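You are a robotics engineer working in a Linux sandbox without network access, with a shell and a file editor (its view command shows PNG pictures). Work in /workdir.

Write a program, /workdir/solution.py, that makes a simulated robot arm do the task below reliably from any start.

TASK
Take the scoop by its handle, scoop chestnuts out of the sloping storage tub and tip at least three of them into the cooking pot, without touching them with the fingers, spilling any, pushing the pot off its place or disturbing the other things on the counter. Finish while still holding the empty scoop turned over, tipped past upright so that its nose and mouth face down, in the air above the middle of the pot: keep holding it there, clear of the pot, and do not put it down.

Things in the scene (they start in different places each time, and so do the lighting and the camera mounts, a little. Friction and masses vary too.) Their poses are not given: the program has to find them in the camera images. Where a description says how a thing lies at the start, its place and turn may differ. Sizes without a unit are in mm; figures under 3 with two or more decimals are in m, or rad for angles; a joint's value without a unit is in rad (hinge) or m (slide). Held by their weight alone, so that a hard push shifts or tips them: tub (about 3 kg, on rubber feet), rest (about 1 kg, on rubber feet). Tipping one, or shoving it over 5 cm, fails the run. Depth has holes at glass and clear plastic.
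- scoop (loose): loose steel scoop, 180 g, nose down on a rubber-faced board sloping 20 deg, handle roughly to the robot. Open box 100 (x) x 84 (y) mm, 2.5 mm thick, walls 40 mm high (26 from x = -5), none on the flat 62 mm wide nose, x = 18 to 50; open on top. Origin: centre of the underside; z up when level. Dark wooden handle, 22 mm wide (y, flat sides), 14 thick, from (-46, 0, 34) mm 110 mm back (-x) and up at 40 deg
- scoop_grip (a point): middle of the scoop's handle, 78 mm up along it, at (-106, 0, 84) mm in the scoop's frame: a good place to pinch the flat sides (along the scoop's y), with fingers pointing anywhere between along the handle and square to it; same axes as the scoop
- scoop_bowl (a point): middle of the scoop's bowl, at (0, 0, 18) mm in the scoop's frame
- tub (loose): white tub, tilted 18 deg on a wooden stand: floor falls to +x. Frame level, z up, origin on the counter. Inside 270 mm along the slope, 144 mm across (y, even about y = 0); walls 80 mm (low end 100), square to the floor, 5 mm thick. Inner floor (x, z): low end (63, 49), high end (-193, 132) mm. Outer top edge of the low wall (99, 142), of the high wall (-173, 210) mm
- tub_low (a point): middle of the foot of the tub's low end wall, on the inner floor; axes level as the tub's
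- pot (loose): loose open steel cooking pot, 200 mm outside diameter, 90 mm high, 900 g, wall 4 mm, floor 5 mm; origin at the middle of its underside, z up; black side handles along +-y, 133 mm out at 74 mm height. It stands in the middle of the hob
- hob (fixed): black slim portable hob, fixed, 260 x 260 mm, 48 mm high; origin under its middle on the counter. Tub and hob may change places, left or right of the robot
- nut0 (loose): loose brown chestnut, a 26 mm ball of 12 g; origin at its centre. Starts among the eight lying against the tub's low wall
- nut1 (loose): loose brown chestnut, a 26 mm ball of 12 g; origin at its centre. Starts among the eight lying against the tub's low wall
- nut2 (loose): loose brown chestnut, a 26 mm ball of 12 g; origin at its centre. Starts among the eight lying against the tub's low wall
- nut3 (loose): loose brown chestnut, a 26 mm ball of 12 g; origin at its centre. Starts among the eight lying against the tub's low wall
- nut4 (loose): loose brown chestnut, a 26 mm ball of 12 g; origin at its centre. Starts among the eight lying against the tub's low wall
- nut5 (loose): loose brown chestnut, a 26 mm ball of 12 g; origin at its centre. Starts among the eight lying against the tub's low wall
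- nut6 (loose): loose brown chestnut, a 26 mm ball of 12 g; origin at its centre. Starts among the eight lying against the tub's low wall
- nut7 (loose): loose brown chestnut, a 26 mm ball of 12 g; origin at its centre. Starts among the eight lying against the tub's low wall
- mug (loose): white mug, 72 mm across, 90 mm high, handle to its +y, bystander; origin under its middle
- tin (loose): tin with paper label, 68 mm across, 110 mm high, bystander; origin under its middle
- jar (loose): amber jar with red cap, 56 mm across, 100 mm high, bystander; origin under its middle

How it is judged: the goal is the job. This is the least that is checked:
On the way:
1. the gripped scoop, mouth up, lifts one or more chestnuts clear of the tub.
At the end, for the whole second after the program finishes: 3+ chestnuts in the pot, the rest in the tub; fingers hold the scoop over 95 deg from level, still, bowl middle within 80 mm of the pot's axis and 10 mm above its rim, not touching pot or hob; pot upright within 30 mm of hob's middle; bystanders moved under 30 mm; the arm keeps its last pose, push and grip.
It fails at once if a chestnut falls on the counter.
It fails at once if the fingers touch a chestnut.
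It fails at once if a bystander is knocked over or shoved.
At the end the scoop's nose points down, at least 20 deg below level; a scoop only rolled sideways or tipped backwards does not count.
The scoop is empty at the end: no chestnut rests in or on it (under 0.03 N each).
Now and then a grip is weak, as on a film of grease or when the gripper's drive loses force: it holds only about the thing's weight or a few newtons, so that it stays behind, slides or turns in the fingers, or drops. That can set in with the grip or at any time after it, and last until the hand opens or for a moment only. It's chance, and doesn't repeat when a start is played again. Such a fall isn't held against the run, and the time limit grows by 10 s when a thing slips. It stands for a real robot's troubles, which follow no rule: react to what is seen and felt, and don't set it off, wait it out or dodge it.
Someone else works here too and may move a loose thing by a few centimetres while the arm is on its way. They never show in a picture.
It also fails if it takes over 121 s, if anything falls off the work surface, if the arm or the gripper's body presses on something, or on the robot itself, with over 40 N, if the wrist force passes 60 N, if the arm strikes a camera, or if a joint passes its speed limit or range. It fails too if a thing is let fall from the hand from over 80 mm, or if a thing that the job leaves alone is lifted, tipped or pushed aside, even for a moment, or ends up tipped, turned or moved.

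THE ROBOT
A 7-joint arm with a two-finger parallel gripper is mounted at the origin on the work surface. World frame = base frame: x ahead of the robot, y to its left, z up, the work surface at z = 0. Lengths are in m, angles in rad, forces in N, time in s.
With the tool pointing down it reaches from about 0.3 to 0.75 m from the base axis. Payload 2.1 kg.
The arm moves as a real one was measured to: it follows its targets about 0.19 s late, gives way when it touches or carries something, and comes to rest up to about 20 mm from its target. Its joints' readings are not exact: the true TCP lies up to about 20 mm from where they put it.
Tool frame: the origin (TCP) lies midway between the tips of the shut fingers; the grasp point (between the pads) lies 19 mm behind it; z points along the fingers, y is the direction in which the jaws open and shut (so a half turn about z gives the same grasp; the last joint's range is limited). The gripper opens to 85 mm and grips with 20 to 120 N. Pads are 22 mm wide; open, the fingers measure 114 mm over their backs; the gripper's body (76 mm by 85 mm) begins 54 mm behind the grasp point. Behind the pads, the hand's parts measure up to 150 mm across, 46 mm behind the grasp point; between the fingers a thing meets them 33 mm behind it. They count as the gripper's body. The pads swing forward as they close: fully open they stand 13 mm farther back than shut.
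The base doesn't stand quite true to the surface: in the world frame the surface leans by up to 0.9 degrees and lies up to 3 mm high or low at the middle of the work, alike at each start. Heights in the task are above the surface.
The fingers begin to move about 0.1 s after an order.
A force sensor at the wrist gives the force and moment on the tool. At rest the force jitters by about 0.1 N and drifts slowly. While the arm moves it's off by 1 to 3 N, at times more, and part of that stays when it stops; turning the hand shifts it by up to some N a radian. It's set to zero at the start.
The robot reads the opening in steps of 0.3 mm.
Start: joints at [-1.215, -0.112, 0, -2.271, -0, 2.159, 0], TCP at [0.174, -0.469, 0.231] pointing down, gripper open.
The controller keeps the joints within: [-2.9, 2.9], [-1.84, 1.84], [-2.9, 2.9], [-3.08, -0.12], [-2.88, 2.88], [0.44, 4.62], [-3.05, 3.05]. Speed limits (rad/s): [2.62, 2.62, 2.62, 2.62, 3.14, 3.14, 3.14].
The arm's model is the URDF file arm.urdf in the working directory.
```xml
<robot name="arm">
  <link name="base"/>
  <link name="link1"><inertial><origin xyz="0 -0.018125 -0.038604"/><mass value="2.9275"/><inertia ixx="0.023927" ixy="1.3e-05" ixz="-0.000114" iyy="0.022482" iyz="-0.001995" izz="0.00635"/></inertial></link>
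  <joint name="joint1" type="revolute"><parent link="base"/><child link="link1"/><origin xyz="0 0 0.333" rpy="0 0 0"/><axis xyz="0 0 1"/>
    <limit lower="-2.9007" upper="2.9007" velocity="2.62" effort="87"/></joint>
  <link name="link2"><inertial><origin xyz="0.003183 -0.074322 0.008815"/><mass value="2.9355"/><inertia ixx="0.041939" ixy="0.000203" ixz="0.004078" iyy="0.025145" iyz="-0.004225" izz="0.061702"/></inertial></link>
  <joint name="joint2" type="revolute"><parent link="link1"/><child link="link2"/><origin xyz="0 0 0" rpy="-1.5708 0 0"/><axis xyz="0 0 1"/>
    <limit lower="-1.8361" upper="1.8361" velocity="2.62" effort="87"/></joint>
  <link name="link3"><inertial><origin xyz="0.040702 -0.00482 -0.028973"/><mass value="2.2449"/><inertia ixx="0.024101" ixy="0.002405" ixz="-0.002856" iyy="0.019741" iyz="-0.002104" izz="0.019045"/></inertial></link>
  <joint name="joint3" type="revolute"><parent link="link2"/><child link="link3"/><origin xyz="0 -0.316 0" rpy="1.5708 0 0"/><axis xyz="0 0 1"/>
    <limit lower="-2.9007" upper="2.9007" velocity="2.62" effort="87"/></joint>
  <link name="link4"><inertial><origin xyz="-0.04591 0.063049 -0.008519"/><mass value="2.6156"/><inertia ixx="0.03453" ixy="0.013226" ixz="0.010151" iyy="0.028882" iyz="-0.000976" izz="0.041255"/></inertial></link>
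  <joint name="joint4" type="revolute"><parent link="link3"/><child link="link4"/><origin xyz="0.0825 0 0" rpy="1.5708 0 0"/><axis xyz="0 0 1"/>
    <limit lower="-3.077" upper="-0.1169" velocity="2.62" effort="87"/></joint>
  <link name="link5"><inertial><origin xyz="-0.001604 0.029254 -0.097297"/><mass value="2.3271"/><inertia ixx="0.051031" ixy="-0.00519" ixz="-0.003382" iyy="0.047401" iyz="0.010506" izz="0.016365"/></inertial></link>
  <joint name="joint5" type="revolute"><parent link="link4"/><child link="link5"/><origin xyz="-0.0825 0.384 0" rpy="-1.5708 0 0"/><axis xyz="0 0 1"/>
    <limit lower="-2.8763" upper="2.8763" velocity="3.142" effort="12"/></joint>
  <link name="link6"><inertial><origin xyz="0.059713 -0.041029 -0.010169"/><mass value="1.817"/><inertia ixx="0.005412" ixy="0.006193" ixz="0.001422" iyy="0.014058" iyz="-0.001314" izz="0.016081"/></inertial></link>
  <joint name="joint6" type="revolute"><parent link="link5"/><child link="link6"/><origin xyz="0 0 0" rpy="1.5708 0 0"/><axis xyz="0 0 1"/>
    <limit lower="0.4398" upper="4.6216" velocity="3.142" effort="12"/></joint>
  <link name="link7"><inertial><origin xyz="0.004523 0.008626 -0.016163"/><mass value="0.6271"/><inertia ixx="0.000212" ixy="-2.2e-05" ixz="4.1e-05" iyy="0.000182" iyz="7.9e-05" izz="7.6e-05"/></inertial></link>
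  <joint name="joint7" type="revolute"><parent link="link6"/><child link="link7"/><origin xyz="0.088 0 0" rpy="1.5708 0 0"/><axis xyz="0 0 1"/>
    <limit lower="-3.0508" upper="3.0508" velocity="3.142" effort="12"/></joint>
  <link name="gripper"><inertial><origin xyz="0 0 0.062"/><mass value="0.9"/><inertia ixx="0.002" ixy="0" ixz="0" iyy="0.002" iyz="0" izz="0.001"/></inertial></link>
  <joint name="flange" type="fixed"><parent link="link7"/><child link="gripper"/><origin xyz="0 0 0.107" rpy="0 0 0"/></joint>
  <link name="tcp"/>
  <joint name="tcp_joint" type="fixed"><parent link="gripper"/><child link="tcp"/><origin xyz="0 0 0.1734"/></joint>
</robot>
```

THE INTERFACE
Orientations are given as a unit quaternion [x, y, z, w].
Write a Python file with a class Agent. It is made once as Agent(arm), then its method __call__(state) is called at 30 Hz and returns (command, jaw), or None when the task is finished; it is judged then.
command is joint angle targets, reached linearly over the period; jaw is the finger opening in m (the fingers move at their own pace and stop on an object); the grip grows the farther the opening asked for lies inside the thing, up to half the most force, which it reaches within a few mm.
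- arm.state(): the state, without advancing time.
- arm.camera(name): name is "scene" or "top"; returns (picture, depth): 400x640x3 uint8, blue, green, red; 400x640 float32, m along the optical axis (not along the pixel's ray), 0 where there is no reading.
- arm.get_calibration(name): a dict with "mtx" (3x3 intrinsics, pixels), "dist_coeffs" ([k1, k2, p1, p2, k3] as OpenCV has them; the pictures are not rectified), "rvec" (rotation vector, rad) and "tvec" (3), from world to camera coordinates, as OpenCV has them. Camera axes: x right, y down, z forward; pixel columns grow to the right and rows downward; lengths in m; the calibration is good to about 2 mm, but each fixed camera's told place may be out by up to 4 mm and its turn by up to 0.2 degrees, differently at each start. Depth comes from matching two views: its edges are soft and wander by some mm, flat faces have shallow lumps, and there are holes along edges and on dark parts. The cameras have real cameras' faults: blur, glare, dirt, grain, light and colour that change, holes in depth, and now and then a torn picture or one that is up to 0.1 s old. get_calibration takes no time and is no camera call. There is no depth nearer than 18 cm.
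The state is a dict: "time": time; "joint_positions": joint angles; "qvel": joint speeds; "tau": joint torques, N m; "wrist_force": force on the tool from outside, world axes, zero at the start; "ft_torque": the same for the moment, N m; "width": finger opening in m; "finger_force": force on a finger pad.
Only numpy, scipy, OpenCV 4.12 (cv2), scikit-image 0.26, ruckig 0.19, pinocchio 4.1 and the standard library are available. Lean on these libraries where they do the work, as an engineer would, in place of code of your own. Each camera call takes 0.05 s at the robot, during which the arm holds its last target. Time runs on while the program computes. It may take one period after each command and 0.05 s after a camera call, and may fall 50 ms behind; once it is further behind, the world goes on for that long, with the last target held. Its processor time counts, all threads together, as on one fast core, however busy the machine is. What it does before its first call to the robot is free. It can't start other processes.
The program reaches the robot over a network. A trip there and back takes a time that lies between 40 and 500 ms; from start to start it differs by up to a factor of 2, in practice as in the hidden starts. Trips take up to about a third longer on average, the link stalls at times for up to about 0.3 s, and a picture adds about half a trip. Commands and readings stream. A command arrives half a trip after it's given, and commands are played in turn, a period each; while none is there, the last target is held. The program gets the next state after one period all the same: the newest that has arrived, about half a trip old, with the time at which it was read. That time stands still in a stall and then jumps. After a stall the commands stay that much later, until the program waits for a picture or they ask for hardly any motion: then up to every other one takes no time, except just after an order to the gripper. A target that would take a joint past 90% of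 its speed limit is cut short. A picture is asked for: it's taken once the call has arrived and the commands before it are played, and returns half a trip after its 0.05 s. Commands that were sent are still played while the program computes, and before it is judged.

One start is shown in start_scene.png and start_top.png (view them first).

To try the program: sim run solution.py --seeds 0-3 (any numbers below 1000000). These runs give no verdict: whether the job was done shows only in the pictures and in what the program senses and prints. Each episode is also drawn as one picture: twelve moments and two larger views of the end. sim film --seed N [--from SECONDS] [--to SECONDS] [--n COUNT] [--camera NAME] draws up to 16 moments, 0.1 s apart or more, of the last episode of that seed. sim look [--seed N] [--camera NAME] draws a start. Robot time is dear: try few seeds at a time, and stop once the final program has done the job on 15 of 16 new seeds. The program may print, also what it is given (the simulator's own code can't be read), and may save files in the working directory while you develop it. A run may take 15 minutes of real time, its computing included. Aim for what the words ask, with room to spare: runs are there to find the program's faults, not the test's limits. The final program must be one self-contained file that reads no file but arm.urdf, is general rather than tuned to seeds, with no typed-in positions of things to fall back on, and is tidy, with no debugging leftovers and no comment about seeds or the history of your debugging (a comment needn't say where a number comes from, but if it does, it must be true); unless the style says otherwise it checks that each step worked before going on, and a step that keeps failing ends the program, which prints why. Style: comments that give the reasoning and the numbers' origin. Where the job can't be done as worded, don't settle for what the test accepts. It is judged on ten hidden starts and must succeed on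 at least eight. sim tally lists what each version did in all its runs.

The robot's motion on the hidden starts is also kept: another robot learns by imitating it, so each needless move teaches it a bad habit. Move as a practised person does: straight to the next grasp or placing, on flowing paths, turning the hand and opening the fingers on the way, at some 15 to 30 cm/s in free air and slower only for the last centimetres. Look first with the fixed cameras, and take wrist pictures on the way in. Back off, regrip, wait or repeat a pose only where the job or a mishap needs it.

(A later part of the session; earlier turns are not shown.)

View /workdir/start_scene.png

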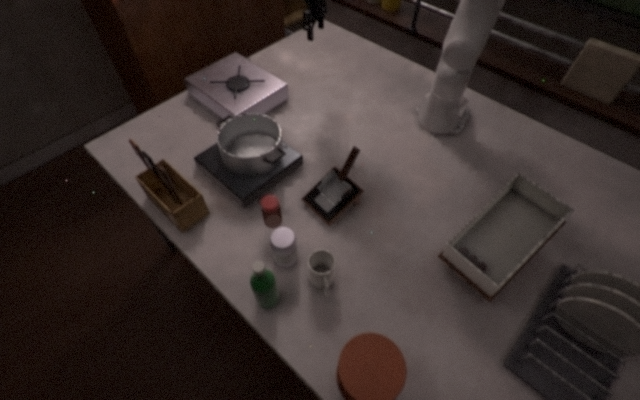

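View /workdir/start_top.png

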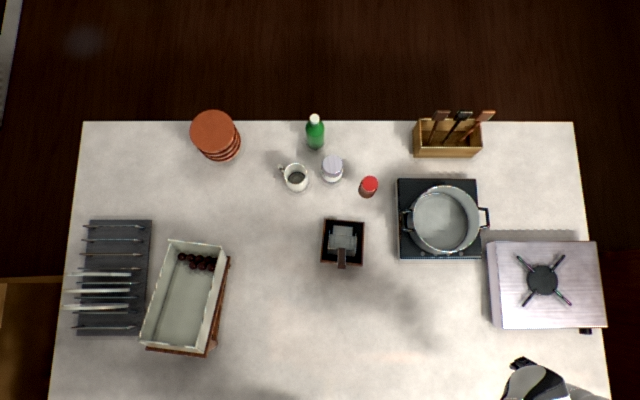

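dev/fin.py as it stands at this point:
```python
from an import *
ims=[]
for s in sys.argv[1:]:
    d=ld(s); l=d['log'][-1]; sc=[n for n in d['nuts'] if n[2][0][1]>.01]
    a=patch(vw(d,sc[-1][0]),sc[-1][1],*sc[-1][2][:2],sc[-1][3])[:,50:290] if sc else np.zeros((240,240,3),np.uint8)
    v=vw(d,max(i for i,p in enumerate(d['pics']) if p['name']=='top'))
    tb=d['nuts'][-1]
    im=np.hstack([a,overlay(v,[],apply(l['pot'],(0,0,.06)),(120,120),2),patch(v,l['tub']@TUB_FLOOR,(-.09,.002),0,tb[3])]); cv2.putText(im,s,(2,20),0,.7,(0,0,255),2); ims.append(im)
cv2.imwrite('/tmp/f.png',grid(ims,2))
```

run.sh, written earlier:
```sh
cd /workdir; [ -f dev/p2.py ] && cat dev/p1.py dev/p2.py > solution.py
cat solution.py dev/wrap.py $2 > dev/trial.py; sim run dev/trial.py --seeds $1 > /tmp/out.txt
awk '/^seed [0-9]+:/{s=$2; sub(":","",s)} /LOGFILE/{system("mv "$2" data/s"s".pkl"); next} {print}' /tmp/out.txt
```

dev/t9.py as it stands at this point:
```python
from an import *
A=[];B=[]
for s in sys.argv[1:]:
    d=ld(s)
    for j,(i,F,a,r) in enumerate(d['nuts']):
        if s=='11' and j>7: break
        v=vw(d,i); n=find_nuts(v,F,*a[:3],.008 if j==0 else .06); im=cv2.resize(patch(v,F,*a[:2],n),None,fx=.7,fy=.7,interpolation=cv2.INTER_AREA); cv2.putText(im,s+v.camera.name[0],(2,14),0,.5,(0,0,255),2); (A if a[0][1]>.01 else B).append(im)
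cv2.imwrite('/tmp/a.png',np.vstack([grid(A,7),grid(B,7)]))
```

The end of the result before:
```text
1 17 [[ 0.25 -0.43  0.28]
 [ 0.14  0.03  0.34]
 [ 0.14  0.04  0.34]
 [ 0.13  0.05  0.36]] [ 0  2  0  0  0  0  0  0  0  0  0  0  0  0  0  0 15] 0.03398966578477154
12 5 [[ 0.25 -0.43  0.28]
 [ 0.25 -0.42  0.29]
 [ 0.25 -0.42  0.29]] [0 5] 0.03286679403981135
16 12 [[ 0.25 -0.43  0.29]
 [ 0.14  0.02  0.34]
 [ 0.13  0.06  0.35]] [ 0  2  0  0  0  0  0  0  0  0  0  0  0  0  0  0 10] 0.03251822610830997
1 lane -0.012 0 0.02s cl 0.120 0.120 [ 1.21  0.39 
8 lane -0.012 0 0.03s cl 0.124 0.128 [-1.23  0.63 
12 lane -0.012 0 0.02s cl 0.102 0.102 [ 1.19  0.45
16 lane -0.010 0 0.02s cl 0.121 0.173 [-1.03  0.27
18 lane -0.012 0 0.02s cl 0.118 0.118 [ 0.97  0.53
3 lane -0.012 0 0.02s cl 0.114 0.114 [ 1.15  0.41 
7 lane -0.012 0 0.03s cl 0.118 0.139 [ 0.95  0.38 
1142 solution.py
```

```bash
cd /workdir; export OMP_NUM_THREADS=1 OPENBLAS_NUM_THREADS=1; bash dev/run.sh 11,15,21-28 | grep -v drawn | sed 's/peaks (.*limit)//'; S="11 15 $(seq 21 28)"; python dev/fin.py $S
```

View /tmp/f.png

```text
seed 11: ran (25.63 s, 1.12 s of it while the program computed)
  : {'wrist_N': 10.89, 'joint_speed': 0.28}
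  printed:
    hand [-2.3  5.  -4.8]
    10.8 scene hand [-4.6 -0.7 -1.9] held [-4.3 -2.7 -3.1] [ 0.3 -1.1  0.3] sc 0.67 dip 22 offpot 528 ff 59
    16.7 top hand [-1.8 -7.8 -2.5] held [ 1.3 -5.5  1.7] [-0.1  1.4 -0.6] sc 0.62 dip -12 offpot 485 ff 62
    17.3 scene hand [-5.4 -6.1 -1.8] held [ 3.9 -5.1 -3.7] [ 0.1 -0.7 -0.4] sc 0.52 dip -14 offpot 487 ff 62
    load 4 lane -0.012 pour clear 0.164 183 [-1.11  0.27 -0.24 -2.27  1.39  1.25  0.58]
    24.1 top hand [ 4.9 -3.4 -0.2] held [-1.3  2.  -2.6] [-0.   0.4 -0.6] sc 0.76 dip 111 offpot 14 ff 63
    Done: at least 4 chestnuts tipped into the pot.
seed 15: ran (25.29 s, 1.07 s of it while the program computed)
  : {'wrist_N': 7.37, 'joint_speed': 0.32}
  printed:
    hand [-3.2  8.5 -5. ]
    10.5 scene hand [-6.3  2.7 -2. ] held [-0.3 -2.  -1.8] [-0.6  0.3 -0.3] sc 0.83 dip 24 offpot 722 ff 58
    16.3 top hand [-8.1  1.7 -1.4] held [ 4.6 -2.7 -2.7] [-1.1  0.2 -0.5] sc 0.53 dip -15 offpot 683 ff 59
    load 4 lane -0.012 pour clear 0.145 207 [-1.12  0.51  0.07 -1.87  1.51  1.44  0.76]
    23.8 top hand [3.2 5.  0.1] held [-0.7 -0.3 -2.8] [-0.5 -0.  -0.4] sc 0.76 dip 109 offpot 12 ff 61
    Done: at least 4 chestnuts tipped into the pot.
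seed 21: ran (40.39 s, 1.55 s of it while the program computed)
  : {'wrist_N': 10.68, 'joint_speed': 0.33}
  printed:
    hand [-4.8  7.  -1.3]
    10.6 scene hand [-5.2  2.6 -1. ] held [-4.9 -6.4  4.8] [-0.7  1.5 -0. ] sc 0.73 dip 25 offpot 579 ff 58
    16.4 top hand [-3.9 -2.  -0. ] held [ 0.7 -1.1 -2.8] [-0.5 -1.1 -0.2] sc 0.50 dip -17 offpot 557 ff 62
    load 2 lane -0.012 pour clear 0.172 146 [-0.16  0.   -0.38 -1.93  0.49  1.67  1.  ]
    22.3 scene hand [ 1.1  7.  -2.1] held [-8.2 -0.3  0.8] [-0.9  1.6 -0.1] sc 0.48 dip 47 offpot 54 ff 62
    26.1 scene hand [-5.4  2.5 -1.5] held [-7.3 -1.9  3.5] [-1.5  3.1 -0.8] sc 0.74 dip 25 offpot 582 ff 62
    31.8 top hand [-2.6 -2.3 -0.1] held [-1.7  0.8 -1.5] [-1.  -0.5 -0.1] sc 0.59 dip -18 offpot 556 ff 62
    load 1 lane -0.012 pour clear 0.165 191 [-0.95  0.28 -0.26 -2.28  1.4   1.26  0.58]
    38.9 top hand [ 4.2 -0.6  0.4] held [-4.6  1.8  3.2] [-0.4  2.6 -0. ] sc 0.78 dip 112 offpot 7 ff 63
    Done: at least 3 chestnuts tipped into the pot.
seed 22: ran (25.04 s, 0.94 s of it while the program computed)
  : {'wrist_N': 8.13, 'joint_speed': 0.31}
  printed:
    hand [-7.4 10.9 -1.1]
    10.3 scene hand [-3.7  9.7 -2.9] held [1.1 6.4 4. ] [ 0.3 -1.6 -0. ] sc 0.66 dip 22 offpot 482 ff 59
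    16.2 top hand [-3.7 10.9 -0.4] held [ 2.2  1.  -0.5] [ 0.2 -2.7 -0.2] sc 0.59 dip -16 offpot 471 ff 61
    16.7 scene hand [-4.4  8.6 -1. ] held [ 4.6  4.6 -4.9] [ 0.9 -4.7  0.1] sc 0.45 dip -18 offpot 468 ff 61
    load 4 lane -0.012 pour clear 0.136 180 [ 0.99  0.4   0.09 -2.11 -1.5   1.27 -0.64]
    23.5 top hand [-9.4  0.5 -5. ] held [ 0.4  4.5 -0.1] [ 1.  -2.6  0.5] sc 0.72 dip 112 offpot 11 ff 61
    Done: at least 4 chestnuts tipped into the pot.
seed 23: ran (32.46 s, 1.38 s of it while the program computed)
  : {'wrist_N': 10.28, 'joint_speed': 0.49}
  printed:
    hand [-6.1  6.8 -1.7]
    10.1 scene hand [-6.2  1.8 -1.6] held [-4.1 -5.  -0. ] [-1.5  0.2  0.1] sc 0.68 dip 24 offpot 656 ff 59
    16.0 top hand [-3.2 -0.8 -1.9] held [ 3.6 -2.5  2.6] [-1.7 12.8 -0.6] sc 0.59 dip -2 offpot 619 ff 63
    At 16.0 s: the scoop has shifted in the fingers.
    16.4 scene hand [-4.3 -3.2 -4. ] held [-2.4 -6.  -0.4] [-3.1  9.6 -1. ] sc 0.56 dip -5 offpot 615 ff 63
    18.2 scene hand [-6.3  0.7 -3.6] held [-2.1 -1.9 -1.7] [-2.1 11.9 -0.3] sc 0.83 dip 26 offpot 679 ff 63
    23.8 top hand [-3.9 -1.7 -2.4] held [ 0.8 -2.4 -7. ] [-1.9  7.9  0.1] sc 0.56 dip -19 offpot 618 ff 63
    load 3 lane -0.012 pour clear 0.174 197 [-0.94  0.43  0.03 -1.91  1.45  1.53  0.81]
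    31.0 top hand [ 3.   5.1 -2.3] held [-3.6  1.4 -0.6] [-1.3 13.   0.5] sc 0.68 dip 115 offpot 11 ff 63
    Done: at least 3 chestnuts tipped into the pot.
seed 24: ran (24.46 s, 0.99 s of it while the program computed)
  : {'wrist_N': 12.23, 'joint_speed': 0.31}
  printed:
    hand [-0.6 10.7 -4. ]
    9.9 scene hand [ 4.7 23.1 12.6] held [ 10.5  -5.1 -12.9] [-0.  -1.6 -0.4] sc 0.57 dip 22 offpot 589 ff 59
    15.6 top hand [ 4.7 23.1 12.6] UNSEEN held [  1.8  -7.6 -12.9] [-0.1 -1.1  0.2] sc 0.55 dip -14 offpot 604 ff 64
    load 3 lane -0.012 pour clear 0.159 200 [ 0.93  0.34  0.18 -2.22 -1.43  1.28 -0.57]
    23.0 top hand [-5.3  0.3 -4.7] held [ 2.8  3.1 -1. ] [ 0.5 -1.8  0.4] sc 0.78 dip 109 offpot 36 ff 64
    Done: at least 3 chestnuts tipped into the pot.
seed 25: ran (31.67 s, 2.23 s of it while the program computed)
  : {'wrist_N': 12.18, 'joint_speed': 0.39}
  printed:
    hand [-5.9  5.2 -2.2]
    At 7.0 s: the grip went weak.
    7.5 scene hand [-6.1  4.1 -1.5] held [  2.4   2.8 -17.6] [ 1.  -1.3  0.9] sc 0.79 dip 18 offpot 380 ff 9
    At 8.8 s: the scoop has left the fingers.
    hand [-6.8  5.2 -1. ]
    17.2 scene hand [-6.4  1.2 -3.1] held [-2.4 -2.   2.2] [-1.3  2.5 -0.7] sc 0.64 dip 26 offpot 632 ff 58
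    22.9 top hand [-5.4 -4.2 -2.1] held [-0.4 -2.7  3.2] [-1.3  3.  -0.9] sc 0.58 dip -14 offpot 626 ff 63
    load 3 lane -0.012 pour clear 0.163 202 [-1.04  0.19 -0.32 -2.34  1.37  1.32  0.59]
    30.2 top hand [3.8 0.2 0.2] held [-4.4  4.4 -0.4] [-0.1  1.9 -0.2] sc 0.70 dip 108 offpot 15 ff 63
    Done: at least 3 chestnuts tipped into the pot.
seed 26: ran (24.27 s, 0.98 s of it while the program computed)
  : {'wrist_N': 13.06, 'joint_speed': 0.39}
  printed:
    hand [ 1.1  9.2 -6.3]
    9.9 scene hand [-1.   8.6 -4.9] held [-2.  -0.8 -2.6] [-0.7 -1.5  0.7] sc 0.64 dip 22 offpot 444 ff 59
    15.8 top hand [ 0.5  0.8 -3. ] held [ 1.5  1.7 -2.3] [-1.   0.7 -0.4] sc 0.61 dip -12 offpot 456 ff 59
    load 4 lane -0.012 pour clear 0.157 190 [-1.12  0.32 -0.12 -2.17  1.44  1.33  0.65]
    22.8 top hand [ 6.2  3.3 -0.9] held [ 0.   2.3 -3.3] [-0.1  1.2 -0.5] sc 0.72 dip 110 offpot 7 ff 60
    Done: at least 4 chestnuts tipped into the pot.
seed 27: ran (24.33 s, 1.05 s of it while the program computed)
  : {'wrist_N': 9.0, 'joint_speed': 0.45}
  printed:
    hand [-1.5  8.  -3.5]
    10.0 scene hand [ 2.5 10.7 -3.9] held [-2.1  3.9  1.3] [0.  1.2 0.3] sc 0.52 dip 25 offpot 487 ff 58
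    15.8 top hand [ 2.4  8.8 -1.4] held [-0.9  1.5 -1.9] [ 0.2 -0.3 -0.2] sc 0.54 dip -16 offpot 519 ff 58
    load 4 lane -0.012 pour clear 0.118 191 [ 1.1   0.47 -0.03 -1.95 -1.5   1.4  -0.73]
    22.8 top hand [-3.2  1.4 -7.6] held [ 1.   4.8 -0. ] [ 0.5 -0.7  0.1] sc 0.76 dip 109 offpot 14 ff 60
    Done: at least 4 chestnuts tipped into the pot.
seed 28: ran (24.05 s, 1.08 s of it while the program computed)
  : {'wrist_N': 6.2, 'joint_speed': 0.3}
  printed:
    hand [-5.5 10.9 -2.1]
    10.1 scene hand [-5.3  7.1 -0. ] held [-3.  -2.6  0.9] [-0.6  0.7  0.1] sc 0.84 dip 24 offpot 538 ff 59
    15.8 top hand [-6.6  1.1 -1.8] held [ 5.3 -4.2 -1.6] [-1.3 -0.3 -0.4] sc 0.55 dip -15 offpot 496 ff 61
    load 5 lane -0.012 pour clear 0.167 185 [-0.91  0.27 -0.24 -2.25  1.41  1.27  0.61]
    22.5 top hand [ 5.   4.4 -0.2] held [-0.8  1.8  2.5] [ 0.1  2.5 -0.1] sc 0.75 dip 112 offpot 17 ff 62
    Done: at least 5 chestnuts tipped into the pot.
10 run
```

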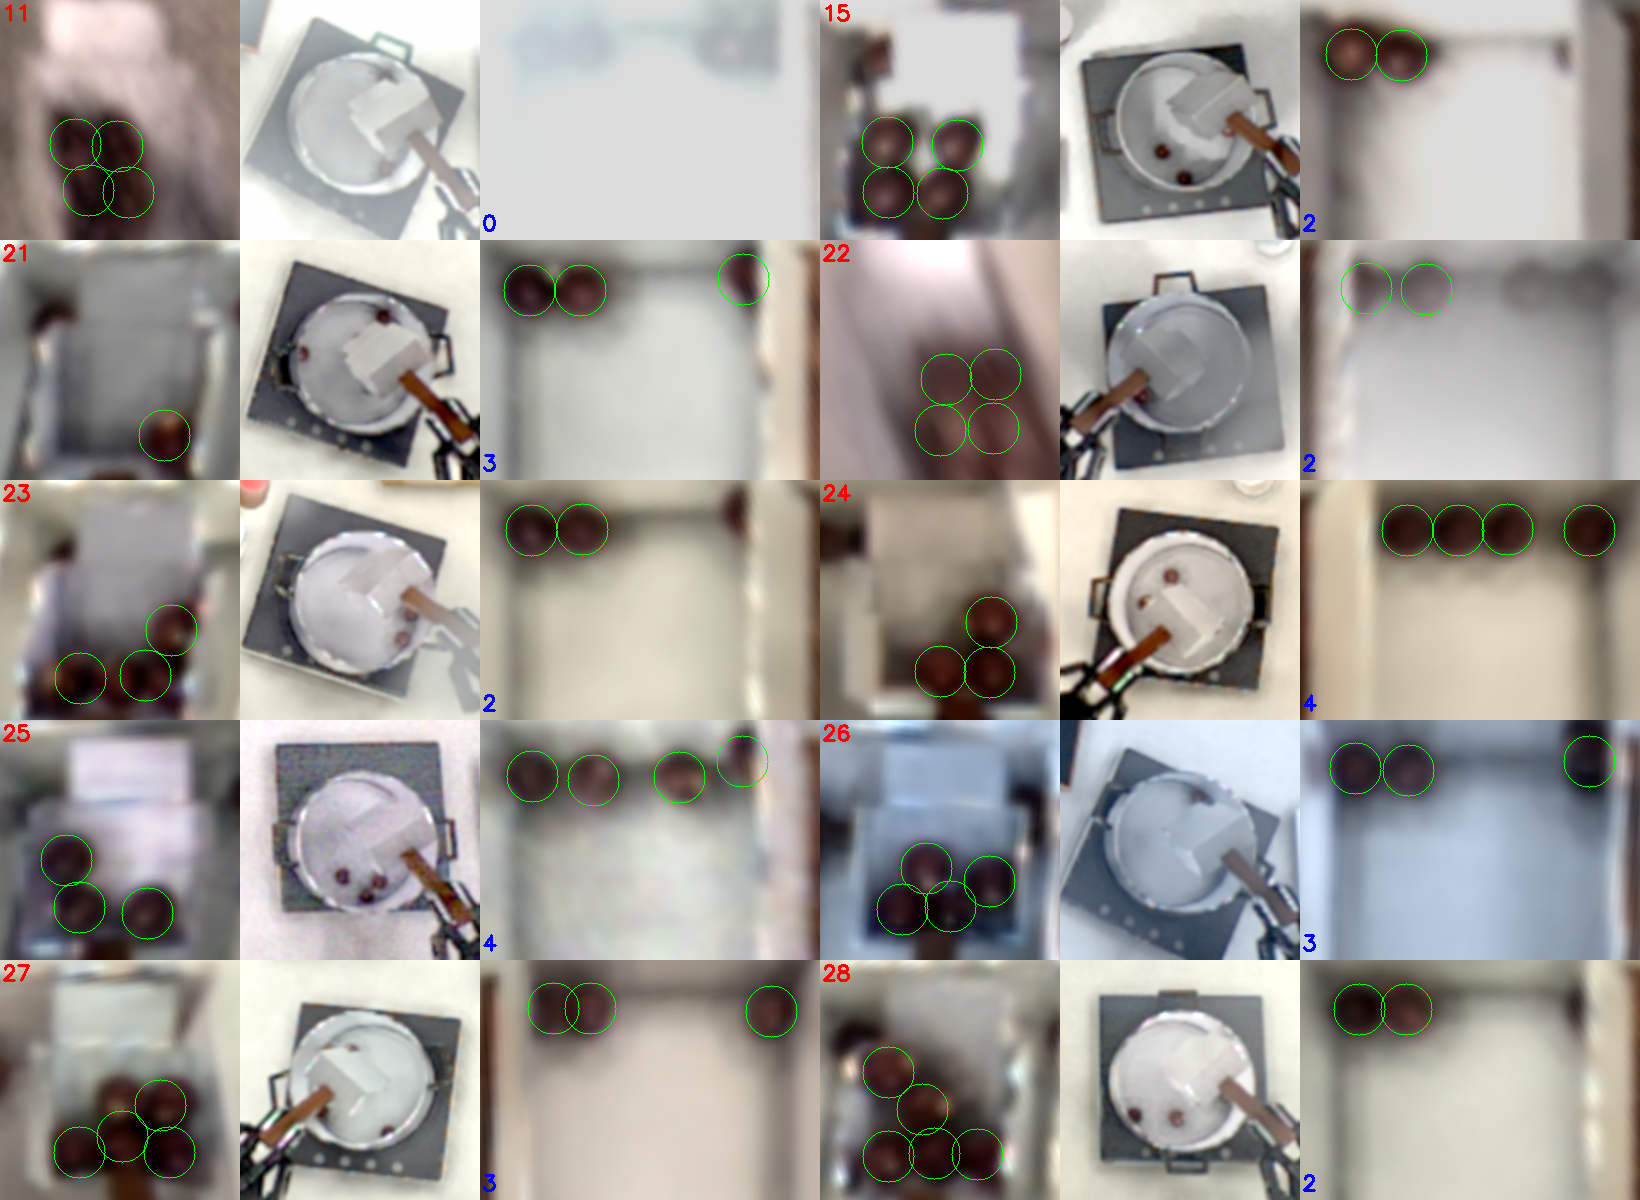

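```bash
cd /workdir; export OMP_NUM_THREADS=1 OPENBLAS_NUM_THREADS=1; python dev/an.py 25 21 22 23 24; cp /tmp/a.png /tmp/b.png; cp /tmp/p.png /tmp/c.png; sed -i 's/,.008 if j==0 else .06//; s/\*a\[:3\]/*a[:2],a[2][0] if isinstance(a[2],list) else a[2]/' dev/t9.py; python dev/t9.py 21 22 23 4 17 19
```

View /tmp/b.png

View /tmp/a.png

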